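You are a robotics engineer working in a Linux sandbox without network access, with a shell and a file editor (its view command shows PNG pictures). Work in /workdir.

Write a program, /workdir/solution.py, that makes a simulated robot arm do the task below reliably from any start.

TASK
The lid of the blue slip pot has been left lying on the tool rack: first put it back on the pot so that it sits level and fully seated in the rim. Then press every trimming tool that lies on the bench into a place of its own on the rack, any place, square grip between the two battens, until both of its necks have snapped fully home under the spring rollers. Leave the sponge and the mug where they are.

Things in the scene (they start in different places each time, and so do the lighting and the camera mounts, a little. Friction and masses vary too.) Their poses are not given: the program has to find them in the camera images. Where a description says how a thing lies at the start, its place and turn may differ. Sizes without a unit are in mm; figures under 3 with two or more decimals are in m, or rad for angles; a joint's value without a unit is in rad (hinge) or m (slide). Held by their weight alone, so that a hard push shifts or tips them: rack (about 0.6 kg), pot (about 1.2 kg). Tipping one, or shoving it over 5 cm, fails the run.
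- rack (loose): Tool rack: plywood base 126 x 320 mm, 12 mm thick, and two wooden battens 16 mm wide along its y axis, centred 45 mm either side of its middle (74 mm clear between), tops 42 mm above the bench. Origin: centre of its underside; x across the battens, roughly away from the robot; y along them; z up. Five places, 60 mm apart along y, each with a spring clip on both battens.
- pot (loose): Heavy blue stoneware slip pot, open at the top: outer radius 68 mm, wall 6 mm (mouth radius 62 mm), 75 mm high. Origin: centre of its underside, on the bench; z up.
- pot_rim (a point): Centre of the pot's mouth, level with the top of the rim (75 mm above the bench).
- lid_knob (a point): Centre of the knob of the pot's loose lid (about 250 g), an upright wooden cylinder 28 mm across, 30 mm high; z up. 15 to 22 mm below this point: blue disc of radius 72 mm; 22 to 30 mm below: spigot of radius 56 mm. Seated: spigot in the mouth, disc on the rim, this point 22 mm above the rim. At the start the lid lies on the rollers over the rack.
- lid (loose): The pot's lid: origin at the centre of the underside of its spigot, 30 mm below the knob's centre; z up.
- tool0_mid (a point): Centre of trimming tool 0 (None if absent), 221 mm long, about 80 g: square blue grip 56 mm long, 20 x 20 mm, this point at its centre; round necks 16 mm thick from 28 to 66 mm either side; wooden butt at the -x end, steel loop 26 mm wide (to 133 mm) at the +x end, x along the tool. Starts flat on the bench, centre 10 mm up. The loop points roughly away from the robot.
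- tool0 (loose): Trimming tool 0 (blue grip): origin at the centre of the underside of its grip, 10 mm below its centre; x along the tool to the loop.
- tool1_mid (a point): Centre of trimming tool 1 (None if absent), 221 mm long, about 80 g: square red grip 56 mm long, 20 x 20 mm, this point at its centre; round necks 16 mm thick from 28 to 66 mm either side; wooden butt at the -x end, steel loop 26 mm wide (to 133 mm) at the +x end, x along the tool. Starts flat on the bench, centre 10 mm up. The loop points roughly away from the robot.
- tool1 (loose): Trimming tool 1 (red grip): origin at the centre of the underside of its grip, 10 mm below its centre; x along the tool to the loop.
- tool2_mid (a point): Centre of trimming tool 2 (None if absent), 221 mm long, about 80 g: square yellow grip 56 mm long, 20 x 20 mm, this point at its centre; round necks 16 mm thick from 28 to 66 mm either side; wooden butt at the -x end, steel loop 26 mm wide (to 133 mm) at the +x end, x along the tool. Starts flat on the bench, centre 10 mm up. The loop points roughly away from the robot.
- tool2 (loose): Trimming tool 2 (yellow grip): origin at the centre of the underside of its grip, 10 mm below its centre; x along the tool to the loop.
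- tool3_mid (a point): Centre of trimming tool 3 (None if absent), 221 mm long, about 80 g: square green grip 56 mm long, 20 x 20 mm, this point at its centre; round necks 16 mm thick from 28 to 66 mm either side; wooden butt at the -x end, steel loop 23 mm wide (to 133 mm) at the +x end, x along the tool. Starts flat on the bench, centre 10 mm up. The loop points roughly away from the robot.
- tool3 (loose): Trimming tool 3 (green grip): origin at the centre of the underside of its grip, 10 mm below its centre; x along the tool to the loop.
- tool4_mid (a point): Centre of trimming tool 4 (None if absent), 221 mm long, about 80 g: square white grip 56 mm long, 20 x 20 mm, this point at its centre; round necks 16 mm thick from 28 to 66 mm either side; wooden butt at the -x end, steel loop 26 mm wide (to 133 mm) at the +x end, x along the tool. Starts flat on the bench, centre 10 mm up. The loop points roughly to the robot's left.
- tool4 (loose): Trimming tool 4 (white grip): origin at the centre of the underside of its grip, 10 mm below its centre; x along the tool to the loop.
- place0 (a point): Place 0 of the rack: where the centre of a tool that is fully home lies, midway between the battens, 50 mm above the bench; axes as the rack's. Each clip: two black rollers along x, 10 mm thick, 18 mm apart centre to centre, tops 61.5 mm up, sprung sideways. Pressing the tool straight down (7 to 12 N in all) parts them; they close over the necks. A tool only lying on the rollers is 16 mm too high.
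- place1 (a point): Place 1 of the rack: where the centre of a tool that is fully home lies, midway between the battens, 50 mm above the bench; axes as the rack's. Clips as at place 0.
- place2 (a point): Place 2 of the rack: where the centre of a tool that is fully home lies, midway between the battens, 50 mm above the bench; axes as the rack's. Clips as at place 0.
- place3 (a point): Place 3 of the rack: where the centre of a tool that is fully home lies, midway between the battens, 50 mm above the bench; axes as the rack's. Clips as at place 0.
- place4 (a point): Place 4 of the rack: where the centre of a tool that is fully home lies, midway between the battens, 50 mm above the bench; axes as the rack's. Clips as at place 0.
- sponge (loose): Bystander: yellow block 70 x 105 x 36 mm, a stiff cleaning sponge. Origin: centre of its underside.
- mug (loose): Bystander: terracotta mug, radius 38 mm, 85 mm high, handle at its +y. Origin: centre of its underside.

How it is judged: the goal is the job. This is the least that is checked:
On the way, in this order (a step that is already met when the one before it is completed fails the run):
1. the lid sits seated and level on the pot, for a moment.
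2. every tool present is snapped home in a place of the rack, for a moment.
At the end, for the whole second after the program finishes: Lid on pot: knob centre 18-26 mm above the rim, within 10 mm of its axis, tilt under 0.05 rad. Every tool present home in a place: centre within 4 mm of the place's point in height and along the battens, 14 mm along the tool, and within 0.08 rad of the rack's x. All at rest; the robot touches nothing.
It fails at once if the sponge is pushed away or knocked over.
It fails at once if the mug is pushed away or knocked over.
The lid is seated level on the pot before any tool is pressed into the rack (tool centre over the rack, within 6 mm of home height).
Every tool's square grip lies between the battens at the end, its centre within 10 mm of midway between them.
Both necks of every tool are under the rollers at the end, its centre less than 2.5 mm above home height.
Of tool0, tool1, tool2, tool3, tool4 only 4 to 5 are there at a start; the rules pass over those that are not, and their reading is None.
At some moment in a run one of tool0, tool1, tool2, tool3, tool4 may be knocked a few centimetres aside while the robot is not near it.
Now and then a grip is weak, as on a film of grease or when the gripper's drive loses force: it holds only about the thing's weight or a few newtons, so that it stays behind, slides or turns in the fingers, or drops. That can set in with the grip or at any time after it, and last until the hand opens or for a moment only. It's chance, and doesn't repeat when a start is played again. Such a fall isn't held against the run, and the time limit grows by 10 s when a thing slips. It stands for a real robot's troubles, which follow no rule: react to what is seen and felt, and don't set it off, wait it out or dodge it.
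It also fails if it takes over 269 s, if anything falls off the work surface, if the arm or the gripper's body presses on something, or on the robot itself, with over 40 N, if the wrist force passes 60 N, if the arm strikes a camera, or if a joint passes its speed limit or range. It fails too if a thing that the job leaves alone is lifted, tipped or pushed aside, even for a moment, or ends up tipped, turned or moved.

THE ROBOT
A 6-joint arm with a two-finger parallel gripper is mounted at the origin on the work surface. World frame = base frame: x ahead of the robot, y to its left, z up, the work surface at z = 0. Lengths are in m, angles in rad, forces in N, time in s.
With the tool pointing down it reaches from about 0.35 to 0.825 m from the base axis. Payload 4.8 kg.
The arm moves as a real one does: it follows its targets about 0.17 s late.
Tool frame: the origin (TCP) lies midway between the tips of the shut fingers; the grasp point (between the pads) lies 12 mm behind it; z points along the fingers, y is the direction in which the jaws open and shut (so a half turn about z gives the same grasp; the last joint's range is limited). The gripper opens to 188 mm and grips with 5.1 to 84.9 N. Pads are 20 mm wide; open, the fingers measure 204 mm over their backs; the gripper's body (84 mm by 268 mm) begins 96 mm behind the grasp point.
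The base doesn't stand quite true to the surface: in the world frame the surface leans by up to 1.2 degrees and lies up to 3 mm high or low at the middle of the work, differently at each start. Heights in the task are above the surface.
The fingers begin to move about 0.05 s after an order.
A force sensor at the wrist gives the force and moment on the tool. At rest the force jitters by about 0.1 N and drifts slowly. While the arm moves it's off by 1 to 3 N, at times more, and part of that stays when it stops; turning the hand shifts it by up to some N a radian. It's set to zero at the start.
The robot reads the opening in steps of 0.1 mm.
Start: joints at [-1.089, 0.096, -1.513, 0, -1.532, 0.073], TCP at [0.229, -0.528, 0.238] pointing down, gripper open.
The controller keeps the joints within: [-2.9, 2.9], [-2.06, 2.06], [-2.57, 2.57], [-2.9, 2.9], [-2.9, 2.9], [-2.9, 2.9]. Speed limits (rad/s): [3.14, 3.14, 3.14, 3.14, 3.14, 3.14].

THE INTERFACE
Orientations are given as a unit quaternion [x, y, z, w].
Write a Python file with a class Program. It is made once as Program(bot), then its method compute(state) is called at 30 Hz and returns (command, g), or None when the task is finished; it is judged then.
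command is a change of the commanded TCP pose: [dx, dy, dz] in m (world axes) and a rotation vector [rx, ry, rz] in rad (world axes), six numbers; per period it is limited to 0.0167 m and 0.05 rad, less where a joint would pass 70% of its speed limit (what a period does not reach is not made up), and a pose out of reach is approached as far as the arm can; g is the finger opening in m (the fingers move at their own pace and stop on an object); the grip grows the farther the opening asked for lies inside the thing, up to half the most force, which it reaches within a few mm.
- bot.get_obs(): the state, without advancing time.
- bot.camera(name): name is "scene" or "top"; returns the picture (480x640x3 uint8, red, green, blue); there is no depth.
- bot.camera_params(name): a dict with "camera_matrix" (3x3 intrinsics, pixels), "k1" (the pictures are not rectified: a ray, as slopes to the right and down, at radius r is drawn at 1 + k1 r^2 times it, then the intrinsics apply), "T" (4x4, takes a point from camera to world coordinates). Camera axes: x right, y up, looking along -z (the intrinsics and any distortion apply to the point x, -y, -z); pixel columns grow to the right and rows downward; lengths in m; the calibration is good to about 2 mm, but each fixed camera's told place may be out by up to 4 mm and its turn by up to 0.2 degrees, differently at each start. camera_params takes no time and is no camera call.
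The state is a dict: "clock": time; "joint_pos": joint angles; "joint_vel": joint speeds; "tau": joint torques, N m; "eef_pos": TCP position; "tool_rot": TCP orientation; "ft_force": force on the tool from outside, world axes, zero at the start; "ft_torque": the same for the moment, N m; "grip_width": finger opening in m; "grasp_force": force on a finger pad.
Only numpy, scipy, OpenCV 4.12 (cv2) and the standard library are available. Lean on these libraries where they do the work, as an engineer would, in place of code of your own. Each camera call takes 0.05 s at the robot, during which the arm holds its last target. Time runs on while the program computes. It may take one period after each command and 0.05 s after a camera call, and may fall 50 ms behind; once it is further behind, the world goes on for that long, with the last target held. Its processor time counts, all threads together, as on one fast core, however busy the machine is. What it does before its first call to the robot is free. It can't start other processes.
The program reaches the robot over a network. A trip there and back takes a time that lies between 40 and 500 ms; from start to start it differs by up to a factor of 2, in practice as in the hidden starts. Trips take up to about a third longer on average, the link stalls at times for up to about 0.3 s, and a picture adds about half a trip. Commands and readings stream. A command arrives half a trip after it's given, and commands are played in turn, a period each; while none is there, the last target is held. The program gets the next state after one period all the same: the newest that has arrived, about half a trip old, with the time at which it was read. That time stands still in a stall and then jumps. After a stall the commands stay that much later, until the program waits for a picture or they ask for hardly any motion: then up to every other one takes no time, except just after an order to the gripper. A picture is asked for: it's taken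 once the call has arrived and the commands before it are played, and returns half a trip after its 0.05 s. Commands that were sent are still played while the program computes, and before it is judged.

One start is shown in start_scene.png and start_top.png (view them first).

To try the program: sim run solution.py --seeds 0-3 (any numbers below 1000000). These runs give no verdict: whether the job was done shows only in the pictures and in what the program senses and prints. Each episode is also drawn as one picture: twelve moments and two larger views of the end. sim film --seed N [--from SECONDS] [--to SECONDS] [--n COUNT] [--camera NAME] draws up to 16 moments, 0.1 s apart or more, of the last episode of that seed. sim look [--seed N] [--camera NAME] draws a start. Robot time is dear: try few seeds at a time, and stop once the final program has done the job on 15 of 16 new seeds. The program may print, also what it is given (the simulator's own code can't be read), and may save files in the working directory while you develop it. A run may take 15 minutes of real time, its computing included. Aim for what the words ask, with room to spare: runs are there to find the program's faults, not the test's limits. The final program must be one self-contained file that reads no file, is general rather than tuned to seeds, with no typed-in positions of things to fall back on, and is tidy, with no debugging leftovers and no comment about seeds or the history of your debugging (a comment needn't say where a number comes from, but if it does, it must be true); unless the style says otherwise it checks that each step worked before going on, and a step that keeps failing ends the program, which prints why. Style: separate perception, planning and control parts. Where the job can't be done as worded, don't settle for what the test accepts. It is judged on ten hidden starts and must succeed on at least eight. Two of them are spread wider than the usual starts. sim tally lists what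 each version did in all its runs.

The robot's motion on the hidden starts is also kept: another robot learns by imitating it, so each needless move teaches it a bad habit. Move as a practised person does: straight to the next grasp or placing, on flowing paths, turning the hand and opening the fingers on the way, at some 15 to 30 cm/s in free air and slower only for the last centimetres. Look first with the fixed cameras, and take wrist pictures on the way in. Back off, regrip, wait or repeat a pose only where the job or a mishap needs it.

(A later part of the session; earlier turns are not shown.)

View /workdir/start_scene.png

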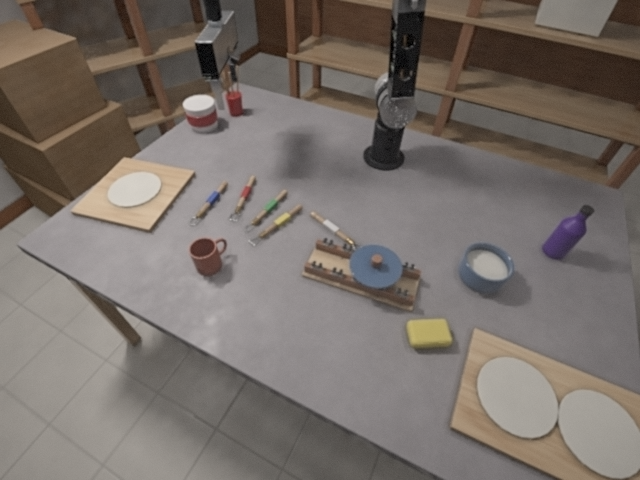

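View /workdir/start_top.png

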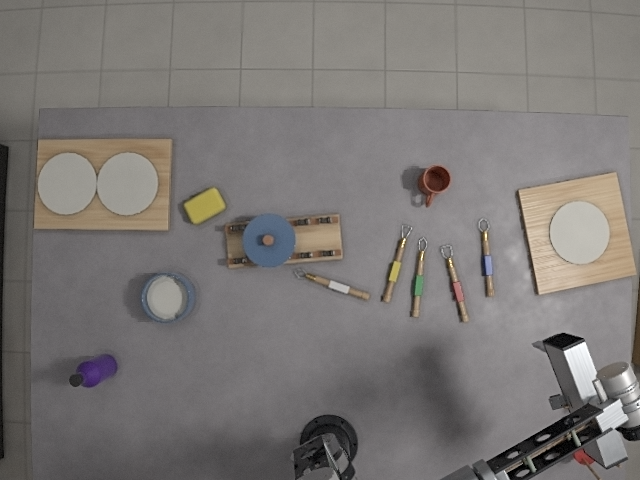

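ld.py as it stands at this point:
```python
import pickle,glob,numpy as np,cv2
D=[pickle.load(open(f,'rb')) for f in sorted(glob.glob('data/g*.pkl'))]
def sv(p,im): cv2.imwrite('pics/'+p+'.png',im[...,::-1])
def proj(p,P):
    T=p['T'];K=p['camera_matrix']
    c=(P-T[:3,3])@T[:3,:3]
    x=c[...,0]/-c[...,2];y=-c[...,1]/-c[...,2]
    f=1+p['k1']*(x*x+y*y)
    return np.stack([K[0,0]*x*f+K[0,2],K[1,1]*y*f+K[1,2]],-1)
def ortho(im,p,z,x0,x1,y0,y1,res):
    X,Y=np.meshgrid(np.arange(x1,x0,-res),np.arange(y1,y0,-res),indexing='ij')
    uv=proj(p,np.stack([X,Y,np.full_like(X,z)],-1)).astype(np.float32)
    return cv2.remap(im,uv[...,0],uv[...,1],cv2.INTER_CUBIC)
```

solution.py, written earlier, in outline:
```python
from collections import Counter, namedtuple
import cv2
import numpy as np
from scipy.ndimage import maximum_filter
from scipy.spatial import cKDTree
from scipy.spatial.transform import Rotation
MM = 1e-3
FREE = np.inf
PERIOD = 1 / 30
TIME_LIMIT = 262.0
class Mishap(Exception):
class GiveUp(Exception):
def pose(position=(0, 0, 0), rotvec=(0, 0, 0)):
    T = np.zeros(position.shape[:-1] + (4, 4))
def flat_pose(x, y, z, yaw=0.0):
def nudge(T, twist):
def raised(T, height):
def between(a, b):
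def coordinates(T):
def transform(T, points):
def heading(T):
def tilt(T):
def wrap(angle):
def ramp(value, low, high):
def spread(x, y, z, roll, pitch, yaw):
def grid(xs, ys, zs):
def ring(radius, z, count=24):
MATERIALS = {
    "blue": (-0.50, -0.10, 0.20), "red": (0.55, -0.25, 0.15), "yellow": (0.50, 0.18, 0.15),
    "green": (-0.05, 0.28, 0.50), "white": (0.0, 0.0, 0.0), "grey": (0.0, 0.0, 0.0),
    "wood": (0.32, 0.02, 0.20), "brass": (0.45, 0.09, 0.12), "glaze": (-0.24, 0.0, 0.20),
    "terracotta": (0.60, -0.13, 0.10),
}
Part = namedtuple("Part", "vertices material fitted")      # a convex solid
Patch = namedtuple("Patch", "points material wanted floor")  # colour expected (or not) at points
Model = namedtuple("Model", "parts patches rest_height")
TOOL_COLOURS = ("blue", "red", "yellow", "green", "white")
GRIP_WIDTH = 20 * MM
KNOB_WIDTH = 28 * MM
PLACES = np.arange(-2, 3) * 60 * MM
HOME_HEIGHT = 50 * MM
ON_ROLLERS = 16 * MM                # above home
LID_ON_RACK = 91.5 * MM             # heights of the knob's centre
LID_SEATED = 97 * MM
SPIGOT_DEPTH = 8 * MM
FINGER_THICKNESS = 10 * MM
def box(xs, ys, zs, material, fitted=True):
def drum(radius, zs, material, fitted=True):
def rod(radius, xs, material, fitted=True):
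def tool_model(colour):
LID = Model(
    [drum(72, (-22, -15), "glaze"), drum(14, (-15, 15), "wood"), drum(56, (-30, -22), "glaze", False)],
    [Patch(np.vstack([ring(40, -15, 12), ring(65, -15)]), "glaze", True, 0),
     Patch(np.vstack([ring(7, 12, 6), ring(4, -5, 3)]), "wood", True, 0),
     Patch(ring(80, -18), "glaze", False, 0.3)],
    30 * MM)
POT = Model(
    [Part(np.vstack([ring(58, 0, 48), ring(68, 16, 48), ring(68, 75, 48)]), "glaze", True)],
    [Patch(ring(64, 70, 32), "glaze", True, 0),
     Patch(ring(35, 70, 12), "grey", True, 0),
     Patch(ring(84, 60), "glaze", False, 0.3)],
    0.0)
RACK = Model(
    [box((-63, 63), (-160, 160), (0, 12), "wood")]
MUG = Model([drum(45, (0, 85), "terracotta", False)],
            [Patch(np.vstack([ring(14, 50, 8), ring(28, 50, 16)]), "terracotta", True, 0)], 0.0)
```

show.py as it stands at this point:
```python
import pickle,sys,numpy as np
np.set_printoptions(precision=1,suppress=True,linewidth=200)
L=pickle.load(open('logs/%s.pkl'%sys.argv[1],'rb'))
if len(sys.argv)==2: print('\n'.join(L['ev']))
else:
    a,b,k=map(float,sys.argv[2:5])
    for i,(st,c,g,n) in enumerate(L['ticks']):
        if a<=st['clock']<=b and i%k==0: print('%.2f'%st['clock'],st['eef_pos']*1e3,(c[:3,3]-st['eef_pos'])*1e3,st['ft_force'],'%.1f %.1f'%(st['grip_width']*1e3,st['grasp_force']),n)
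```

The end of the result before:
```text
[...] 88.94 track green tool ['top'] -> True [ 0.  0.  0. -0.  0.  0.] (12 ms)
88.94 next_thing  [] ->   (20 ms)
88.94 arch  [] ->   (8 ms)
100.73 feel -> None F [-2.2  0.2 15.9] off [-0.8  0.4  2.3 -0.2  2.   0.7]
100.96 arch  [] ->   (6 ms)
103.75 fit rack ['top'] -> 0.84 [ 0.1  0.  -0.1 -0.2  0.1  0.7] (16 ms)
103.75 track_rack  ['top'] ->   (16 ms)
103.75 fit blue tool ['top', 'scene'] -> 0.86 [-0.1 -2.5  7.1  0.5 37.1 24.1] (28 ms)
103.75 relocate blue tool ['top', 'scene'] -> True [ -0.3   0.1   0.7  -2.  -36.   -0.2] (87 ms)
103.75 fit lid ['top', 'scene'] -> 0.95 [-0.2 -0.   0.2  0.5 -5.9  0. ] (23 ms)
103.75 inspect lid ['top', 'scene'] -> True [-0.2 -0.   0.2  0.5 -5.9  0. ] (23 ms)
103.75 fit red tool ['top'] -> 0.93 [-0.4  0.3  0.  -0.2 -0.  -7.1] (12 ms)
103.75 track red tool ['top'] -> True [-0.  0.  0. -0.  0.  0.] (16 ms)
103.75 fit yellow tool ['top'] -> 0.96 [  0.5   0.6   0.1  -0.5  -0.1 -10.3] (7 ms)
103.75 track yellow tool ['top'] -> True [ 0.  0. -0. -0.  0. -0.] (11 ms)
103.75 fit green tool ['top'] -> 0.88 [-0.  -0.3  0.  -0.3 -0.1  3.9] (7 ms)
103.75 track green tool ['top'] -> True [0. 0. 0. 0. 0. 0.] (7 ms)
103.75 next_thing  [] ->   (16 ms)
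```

```bash
cd /workdir; cat > ov.py <<'E'
import pickle,sys,numpy as np,cv2
from solution import *
def load(k): return pickle.load(open('logs/%s.pkl'%k,'rb'))
def rebuild(L,p):
    class B:
        def camera_params(s,n): return L['params'][n]
    sc=Scene(B())
    for n in p['names'][3:]:
        m={'lid':LID,'pot':POT,'rack':RACK,'mug':MUG,'sponge':SPONGE}.get(n) or tool_model(n.split()[0])
        b=Body(n,None,m); sc.filter.bodies.append(b)
        if n in p['things']:
            sc.things.append(b)
            if 'tool' in n: sc.tools.append(b)
        if n in('lid','pot','rack'): setattr(sc,n,b)
    sc.filter.restore(p['saved']); return sc
def view(sc,p): return View(sc.cameras[p['name']],p['im'],[(transform(p['hand'],x.vertices),x) for x in hand_parts(p['width'])])
def crop(sc,p,centre,z=6,h=50,w=70,over=True):
    v=view(sc,p); im=cv2.resize(p['im'],None,fx=z,fy=z,interpolation=cv2.INTER_CUBIC); im=np.clip(im*1.25,0,255).astype(np.uint8)
    if over:
      for b in sc.things:
        if any(x.fitted for x in b.model.parts):
            for q in v.outline(b,[o for o in sc.things if o is not b])[1]: cv2.circle(im,tuple(np.rint((q+.5)*z-.5).astype(int)),1,(0,255,0) if 'tool' in b.name else (255,0,255),-1)
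    u=v.camera.project(centre[None])[0].astype(int); u=np.clip(u,(w,h),(640-w,480-h))
    im=im[(u[1]-h)*z:(u[1]+h)*z,(u[0]-w)*z:(u[0]+w)*z].copy(); cv2.putText(im,'%.1f %s'%(p['t'],p['name']),(5,20),0,.7,(255,255,0),2); return im
if __name__=='__main__':
    L=load(sys.argv[1]); ims=[]
    for t in sys.argv[2:]:
        p=min(L['pics'],key=lambda p:abs(p['t']-float(t.rstrip('r')))); sc=rebuild(L,p)
        ims.append(crop(sc,p,sc.rack.pose[:3,3]+[0,0,.05] if t[-1]=='r' else p['hand'][:3,3]))
    if len(ims)%2: ims.append(ims[0]*0)
    cv2.imwrite('pics/d.png',np.vstack([np.hstack(ims[i:i+2]) for i in range(0,len(ims),2)])[...,::-1])
E
python3 ov.py 45333 16.25 16.43 34.23 79.99 103.6r 103.75r; python3 show.py 45333 69.7 74.3 3;  python3 show.py 45333 91 101 9
```

View /workdir/pics/d.png

```text
69.89 [ 454.8 -195.4  148.5] [-0.1 -0.4  1.7] [ 0.5  0.7 -0. ] 38.0 0.0 push_home/touch_top/travel/follow
69.96 [ 454.5 -196.3  148.5] [ 3.1 10.1  1.6] [-0.2 -1.2 -0.1] 38.0 0.0 push_home/touch_top/travel/follow
70.08 [ 454.2 -196.4  148.3] [ 9.1 29.2  0.4] [-0.2 -0.4  0.1] 38.0 0.0 push_home/touch_top/travel/follow
70.19 [ 454.1 -195.6  147.8] [16.6 53.  -2.5] [-0.4 -0.7  0.9] 38.0 0.0 push_home/touch_top/travel/follow
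70.28 [ 454.6 -191.9  146.8] [23.9 74.9 -5.6] [-1.3 -4.8  2.1] 38.0 0.0 push_home/touch_top/travel/follow
70.39 [ 461.4 -171.6  144.2] [24.8 80.2 -7.1] [-1.3 -1.4  0.5] 38.0 0.0 push_home/touch_top/travel/follow
70.49 [ 468.6 -149.5  141.6] [25.3 83.7 -8.7] [-0.  -0.6  0. ] 38.0 0.0 push_home/touch_top/travel/follow
70.59 [ 476.7 -125.2  139.9] [ 24.9  84.8 -11.1] [-0.8 -0.1  0.8] 38.0 0.0 push_home/touch_top/travel/follow
70.69 [484.8 -99.7 136.5] [ 24.5  85.  -11.9] [-0.  -1.6  0.4] 38.0 0.0 push_home/touch_top/travel/follow
70.79 [491.7 -73.3 130.8] [ 25.3  84.1 -10.2] [-0.4 -0.6  0.1] 38.0 0.0 push_home/touch_top/travel/follow
70.89 [498.3 -46.4 125.1] [26.4 82.7 -8.7] [-0.5 -0.4  0.4] 38.0 0.0 push_home/touch_top/travel/follow
70.99 [506.2 -19.9 121. ] [26.2 81.8 -8.7] [0.1 0.6 1.6] 38.0 0.0 push_home/touch_top/travel/follow
71.09 [514.    5.4 116.8] [26.2 82.1 -8.7] [-1.9  0.5 -0.6] 38.0 0.0 push_home/touch_top/travel/follow
71.19 [521.7  30.8 112.7] [26.2 82.2 -8.7] [-0.2  0.5 -0.2] 38.0 0.0 push_home/touch_top/travel/follow
71.29 [529.4  56.2 108.6] [25.8 81.4 -8.7] [ 0.3 -0.3  0.3] 38.0 0.0 push_home/touch_top/travel/follow
71.39 [537.3  81.7 104.4] [23.7 74.9 -8. ] [-0.9 -0.8 -0.3] 38.0 0.0 push_home/touch_top/travel/follow
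71.49 [545.2 107.2 100.3] [18.7 59.  -5.2] [-0.6 -0.9  0.3] 38.0 0.0 push_home/touch_top/travel/follow
71.59 [552.3 131.1  96.2] [12.2 37.2 -1.2] [-0.4  0.6 -0.6] 38.0 0.0 push_home/touch_top/travel/follow
71.69 [557.6 149.9  93.1] [ 7.  18.5  1.9] [ 0.1  1.1 -0.2] 38.0 0.0 push_home/touch_top/arrive/wait_until
71.79 [561.3 161.   92.4] [3.3 7.3 2.6] [0.5 0.2 0.7] 38.0 0.0 push_home/touch_top/arrive/wait_until
71.89 [563.3 165.6  92.6] [1.3 2.8 2.4] [0.5 0.  0. ] 38.0 0.0 push_home/touch_top/wait_until
71.99 [564.2 167.   92.9] [0.4 1.3 2.1] [-0.1 -0.2 -0.2] 36.3 0.0 push_home/touch_top/wait_until
72.09 [564.5 167.5  93. ] [0.  0.8 1.9] [-0.1 -0.6  0. ] 17.5 0.0 push_home/touch_top/wait_until
72.19 [564.7 167.8  93.2] [-0.1  0.6  1. ] [-0.2 -0.5 -0.1] 4.1 0.0 push_home/touch_top/slide/follow
72.29 [564.7 168.   93.2] [-0.2  0.4 -3.3] [-0.  -0.6  0.1] 2.3 0.0 push_home/touch_top/slide/follow
72.38 [564.7 168.   92.9] [-0.1  0.3 -8.7] [-0.1 -0.5  0.2] 2.1 0.0 push_home/touch_top/slide/follow
72.49 [564.8 168.2  91.5] [ -0.3   0.2 -10.2] [-0.5 -0.6  0.4] 2.0 0.0 push_home/touch_top/slide/follow
72.59 [566.3 168.8  87.8] [-1.8 -0.4 -6.8] [-0.5 -0.3  0.4] 2.0 0.0 push_home/touch_top/fd/feel_down
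72.69 [565.3 168.4  83. ] [-0.8 -0.  -4.2] [-0.2 -0.6 -0.3] 2.0 0.0 push_home/touch_top/fd/feel_down
72.79 [564.9 168.3  80.7] [-0.4  0.1 -4.4] [-0.5 -1.   0.1] 2.0 0.0 push_home/touch_top/fd/feel_down
72.89 [564.7 168.2  78.7] [-0.2  0.2 -4.9] [-0.8 -0.6  0.3] 2.0 0.0 push_home/touch_top/fd/feel_down
72.99 [564.7 168.2  76.7] [-0.3  0.2 -5.2] [-1.1 -0.7  2.9] 2.0 1.4 push_home/touch_top/fd/feel_down
73.09 [564.9 168.2  74.5] [-0.5  0.2 -5.2] [-0.3 -0.6  4.1] 2.0 2.0 push_home/touch_top/fd/feel_down
73.19 [564.9 168.2  71.8] [-0.4  0.3 -4.9] [ 0.2 -1.1  3.6] 2.0 1.7 push_home/touch_top/fd/feel_down
73.29 [564.5 168.3  68.9] [-0.   0.2 -4.5] [ 1.2 -0.2  1.8] 2.0 0.8 push_home/touch_top/fd/feel_down
73.39 [563.5 168.2  65.8] [ 0.9  0.4 -3.4] [-0.5 -0.2 -0. ] 2.0 0.0 push_home/touch_top/fd/feel_down
73.49 [563.4 168.1  63.3] [ 0.9  0.4 -2.4] [-0.2 -0.8  0.5] 2.0 0.0 push_home/touch_top/fd/feel_down
73.59 [563.5 168.2  62.2] [ 0.8  0.4 -2.7] [-0.8 -0.2  5.9] 2.0 3.1 push_home/touch_top/fd/feel_down
73.69 [563.5 168.2  62.2] [ 0.8  0.4 -2.9] [-0.9  0.2 10.6] 2.0 5.3 push_home/touch_top/fd/feel_down
73.79 [563.5 168.2  62.1] [ 0.8  0.4 -3. ] [-1.7  0.1 15. ] 2.0 7.5 push_home/touch_top/fd/feel_down
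73.89 [563.6 168.2  62.1] [ 0.8  0.3 -3. ] [-2.2 -0.8 17.2] 2.0 8.6 push_home/touch_top/fd/feel_down
73.99 [563.5 168.2  62. ] [0. 0. 0.] [-2.5 -0.9 18. ] 2.0 9.0 push_home/touch_top/recoil
74.09 [563.5 168.2  62. ] [0.  0.  0.1] [-2.7 -1.  18.3] 2.0 9.2 pick/travel/follow
74.19 [563.5 168.2  62. ] [ 0.  -0.1  4.8] [-2.3 -1.1 18.1] 2.0 9.1 pick/travel/follow
74.29 [563.5 168.2  62. ] [ 0.3 -2.3 15.4] [-0.2 -0.5 16.4] 2.0 8.3 pick/travel/follow
91.17 [563.3 168.7  72.9] [ 0.2 -0.4 -5.2] [-0.6 -0.8  0.1] 2.0 0.0 push_home/touch_top/fd/feel_down
91.47 [562.9 168.8  65.6] [ 0.5 -0.4 -3.7] [-0.2 -0.1  0.5] 2.0 0.0 push_home/touch_top/fd/feel_down
91.77 [562.8 168.7  62.2] [ 0.6 -0.3 -2.7] [-0.7 -0.4  4.5] 2.0 2.2 push_home/touch_top/fd/feel_down
92.07 [562.8 168.7  62.1] [ 0.6 -0.2 -3. ] [-0.9  0.1 13.3] 2.0 6.6 push_home/touch_top/fd/feel_down
92.37 [562.9 168.7  62.1] [ 0.6 -0.2 -3. ] [-2.   0.1 15.6] 2.0 7.8 push_home/touch_top/fd/feel_down
92.67 [562.8 168.7  62.1] [ 0.6 -0.2 -3. ] [-2.2 -0.  15.9] 2.0 7.9 push_home/touch_top/fd/feel_down
92.97 [562.9 168.7  62.1] [ 0.6 -0.3 -3. ] [-2.2  0.  15.8] 2.0 7.9 push_home/touch_top/fd/feel_down
93.27 [562.9 168.7  62.1] [ 0.6 -0.2 -3. ] [-2.2  0.1 15.8] 2.0 7.9 push_home/touch_top/fd/feel_down
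93.57 [562.9 168.7  62.1] [ 0.6 -0.2 -3. ] [-2.1  0.  15.8] 2.0 7.9 push_home/touch_top/fd/feel_down
93.87 [562.9 168.7  62.1] [ 0.6 -0.2 -3. ] [-2.2  0.  15.8] 2.0 7.9 push_home/touch_top/fd/feel_down
94.16 [562.8 168.7  62.1] [ 0.6 -0.2 -3. ] [-2.1 -0.  15.9] 2.0 7.9 push_home/touch_top/fd/feel_down
94.46 [562.8 168.7  62.1] [ 0.6 -0.2 -3. ] [-2.1  0.  15.8] 2.0 7.9 push_home/touch_top/fd/feel_down
94.77 [562.9 168.7  62.1] [ 0.6 -0.2 -3. ] [-2.3 -0.1 15.8] 2.0 7.9 push_home/touch_top/fd/feel_down
95.07 [562.8 168.7  62.1] [ 0.6 -0.2 -3. ] [-2.2 -0.  15.9] 2.0 7.9 push_home/touch_top/fd/feel_down
95.37 [562.9 168.7  62.1] [ 0.6 -0.3 -3. ] [-2.2  0.  15.9] 2.0 7.9 push_home/touch_top/fd/feel_down
95.67 [562.8 168.7  62.1] [ 0.6 -0.2 -3. ] [-2.2  0.1 16. ] 2.0 7.9 push_home/touch_top/fd/feel_down
95.97 [562.9 168.7  62.1] [ 0.6 -0.3 -3. ] [-2.1 -0.  15.9] 2.0 7.9 push_home/touch_top/fd/feel_down
96.27 [562.9 168.7  62.1] [ 0.6 -0.2 -3. ] [-2.1  0.  15.8] 2.0 7.9 push_home/touch_top/fd/feel_down
96.57 [562.9 168.7  62.1] [ 0.6 -0.2 -3. ] [-2.2  0.1 15.9] 2.0 7.9 push_home/touch_top/fd/feel_down
96.87 [562.8 168.7  62.1] [ 0.6 -0.2 -3. ] [-2.1 -0.  15.8] 2.0 7.9 push_home/touch_top/fd/feel_down
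97.17 [562.8 168.7  62.1] [ 0.6 -0.3 -3. ] [-2.1  0.1 15.8] 2.0 7.9 push_home/touch_top/fd/feel_down
97.47 [562.8 168.7  62.1] [ 0.6 -0.2 -3. ] [-2.2  0.1 15.9] 2.0 7.9 push_home/touch_top/fd/feel_down
97.77 [562.8 168.7  62.1] [ 0.6 -0.2 -3. ] [-2.1  0.1 15.8] 2.0 7.9 push_home/touch_top/fd/feel_down
98.03 [562.9 168.7  62.1] [ 0.6 -0.2 -3. ] [-2.2  0.1 15.9] 2.0 7.9 push_home/touch_top/fd/feel_down
98.37 [562.9 168.7  62.1] [ 0.6 -0.2 -3. ] [-2.2  0.1 15.8] 2.0 7.9 push_home/touch_top/fd/feel_down
98.67 [562.8 168.7  62. ] [ 0.6 -0.3 -3. ] [-2.2  0.  15.9] 2.0 7.9 push_home/touch_top/fd/feel_down
98.97 [562.8 168.7  62.1] [ 0.6 -0.2 -3. ] [-2.2  0.  15.9] 2.0 7.9 push_home/touch_top/fd/feel_down
99.27 [562.8 168.7  62.1] [ 0.6 -0.2 -3. ] [-2.2  0.1 15.9] 2.0 7.9 push_home/touch_top/fd/feel_down
99.57 [562.9 168.7  62.1] [ 0.6 -0.2 -3. ] [-2.   0.1 15.9] 2.0 7.9 push_home/touch_top/fd/feel_down
99.87 [562.8 168.7  62.1] [ 0.6 -0.2 -3. ] [-2.1  0.2 15.8] 2.0 7.9 push_home/touch_top/fd/feel_down
100.17 [562.8 168.7  62.1] [ 0.6 -0.2 -3. ] [-2.2  0.2 15.9] 2.0 7.9 push_home/touch_top/fd/feel_down
100.47 [562.8 168.7  62.1] [ 0.6 -0.2 -3. ] [-2.1  0.1 15.9] 2.0 7.9 push_home/touch_top/fd/feel_down
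100.77 [562.8 168.7  62. ] [ 0. -0.  0.] [-2.2  0.1 15.9] 2.0 7.9 push_home/touch_top/recoil
```

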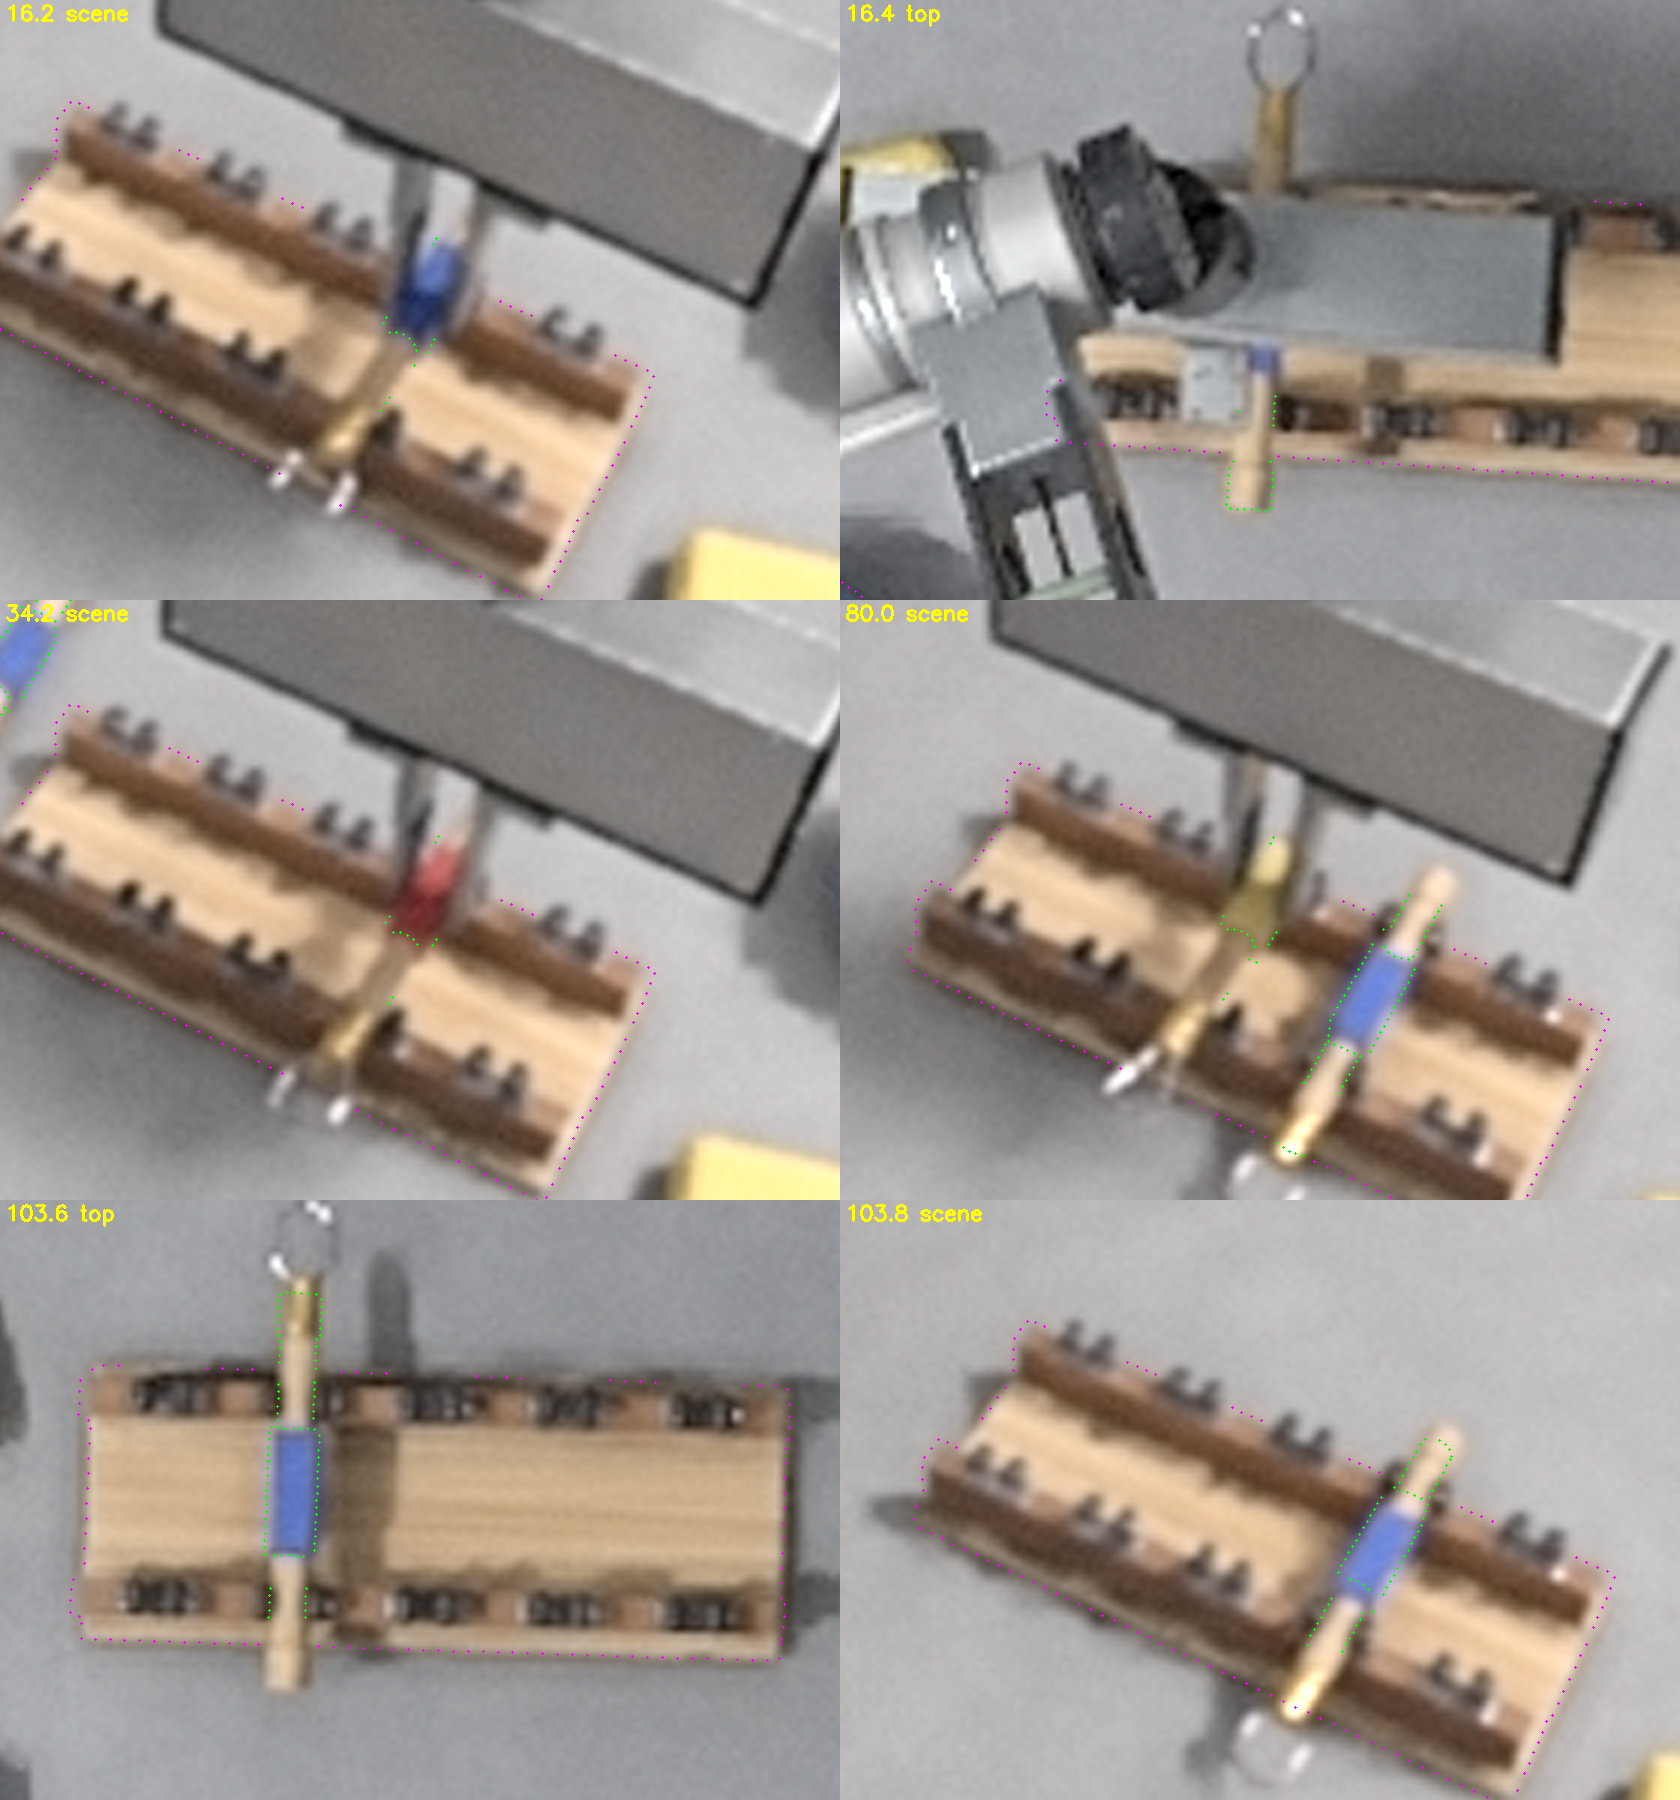

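```bash
cd /workdir; cat > t3.py <<'E'
from ld import *
import solution as S
from solution import *
np.set_printoptions(precision=2,suppress=True,linewidth=220)
class B:
    def __init__(s,d): s.d=d
    def camera_params(s,n): return s.d[n+'_p']
def start(d):
    sc=Scene(B(d)); v=[View(sc.cameras[c],d[c][0],[]) for c in('top','scene')]; sc.discover(*v); return sc,v
if __name__=='__main__':
  acc={}; m=[]
  X,Y=np.meshgrid(np.arange(-120,150,.25),np.arange(-25,25,.25)); P=np.stack([X,Y,0*X],-1)*MM
  for d in D:
    sc,v=start(d)
    for t in sc.tools:
        acc.setdefault(t.name,[]).append(v[0].sample(v[0].camera.project(transform(t.pose,P)))[...,:3])
        m.append([w.score(t.model,np.array([t.pose,t.pose@flat_pose(0,0,0,np.pi)])) for w in v])
  m=np.array(m); print(np.sort(m[:,0,1]/m[:,0,0])[::4],np.sort(m[:,1,0])[::4])
  im=np.vstack([np.mean(a,0) for a in acc.values()]); im=np.clip(im*130,0,255).astype(np.uint8)
  for x in(-88,-66,-28,28,66,90,133): im[::4,(x+120)*4]=(255,0,255)
  sv('d',im)
  A=np.log(np.concatenate([np.array(a) for a in acc.values()])[:,92:108].mean(1)+.1); u=A[...,0]-A[...,2]; w=A[...,1]-(A[...,0]+A[...,2])/2
  for x in list(range(-104,-60,6))+list(range(54,110,6)): k=(x+120)*4; print(x,'u %.2f %.2f v %.3f %.3f l %.2f %.2f'%(u[:,k].mean(),u[:,k].std(),w[:,k].mean(),w[:,k].std(),A[:,k,1].mean(),A[:,k,1].std()))
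E
python3 t3.py
```

View /workdir/pics/d.png

```text
[0.87 0.9  0.9  0.91 0.91 0.91 0.92 0.93 0.94 0.95 0.96 0.96 0.98] [0.22 0.44 0.47 0.53 0.6  0.61 0.65 0.69 0.72 0.73 0.76 0.83 0.89]
-104 u -0.01 0.01 v -0.001 0.003 l 0.05 0.10
-98 u 0.01 0.01 v -0.002 0.004 l 0.01 0.14
-92 u 0.12 0.03 v -0.000 0.007 l -0.10 0.18
-86 u 0.23 0.03 v 0.006 0.013 l 0.22 0.10
-80 u 0.31 0.03 v 0.013 0.016 l 0.25 0.08
-74 u 0.32 0.03 v 0.015 0.017 l 0.25 0.08
-68 u 0.33 0.03 v 0.016 0.015 l 0.19 0.08
-62 u 0.31 0.04 v 0.013 0.016 l 0.25 0.08
54 u 0.31 0.03 v 0.013 0.015 l 0.25 0.08
60 u 0.31 0.03 v 0.015 0.015 l 0.25 0.08
66 u 0.32 0.03 v 0.024 0.015 l 0.25 0.08
72 u 0.38 0.03 v 0.049 0.012 l 0.16 0.14
78 u 0.39 0.03 v 0.063 0.012 l 0.19 0.15
84 u 0.39 0.04 v 0.064 0.011 l 0.20 0.17
90 u 0.32 0.03 v 0.051 0.010 l 0.23 0.17
96 u 0.24 0.03 v 0.031 0.009 l -0.02 0.15
102 u 0.07 0.02 v 0.005 0.007 l -0.21 0.14
108 u -0.00 0.01 v -0.003 0.006 l -0.08 0.11
```

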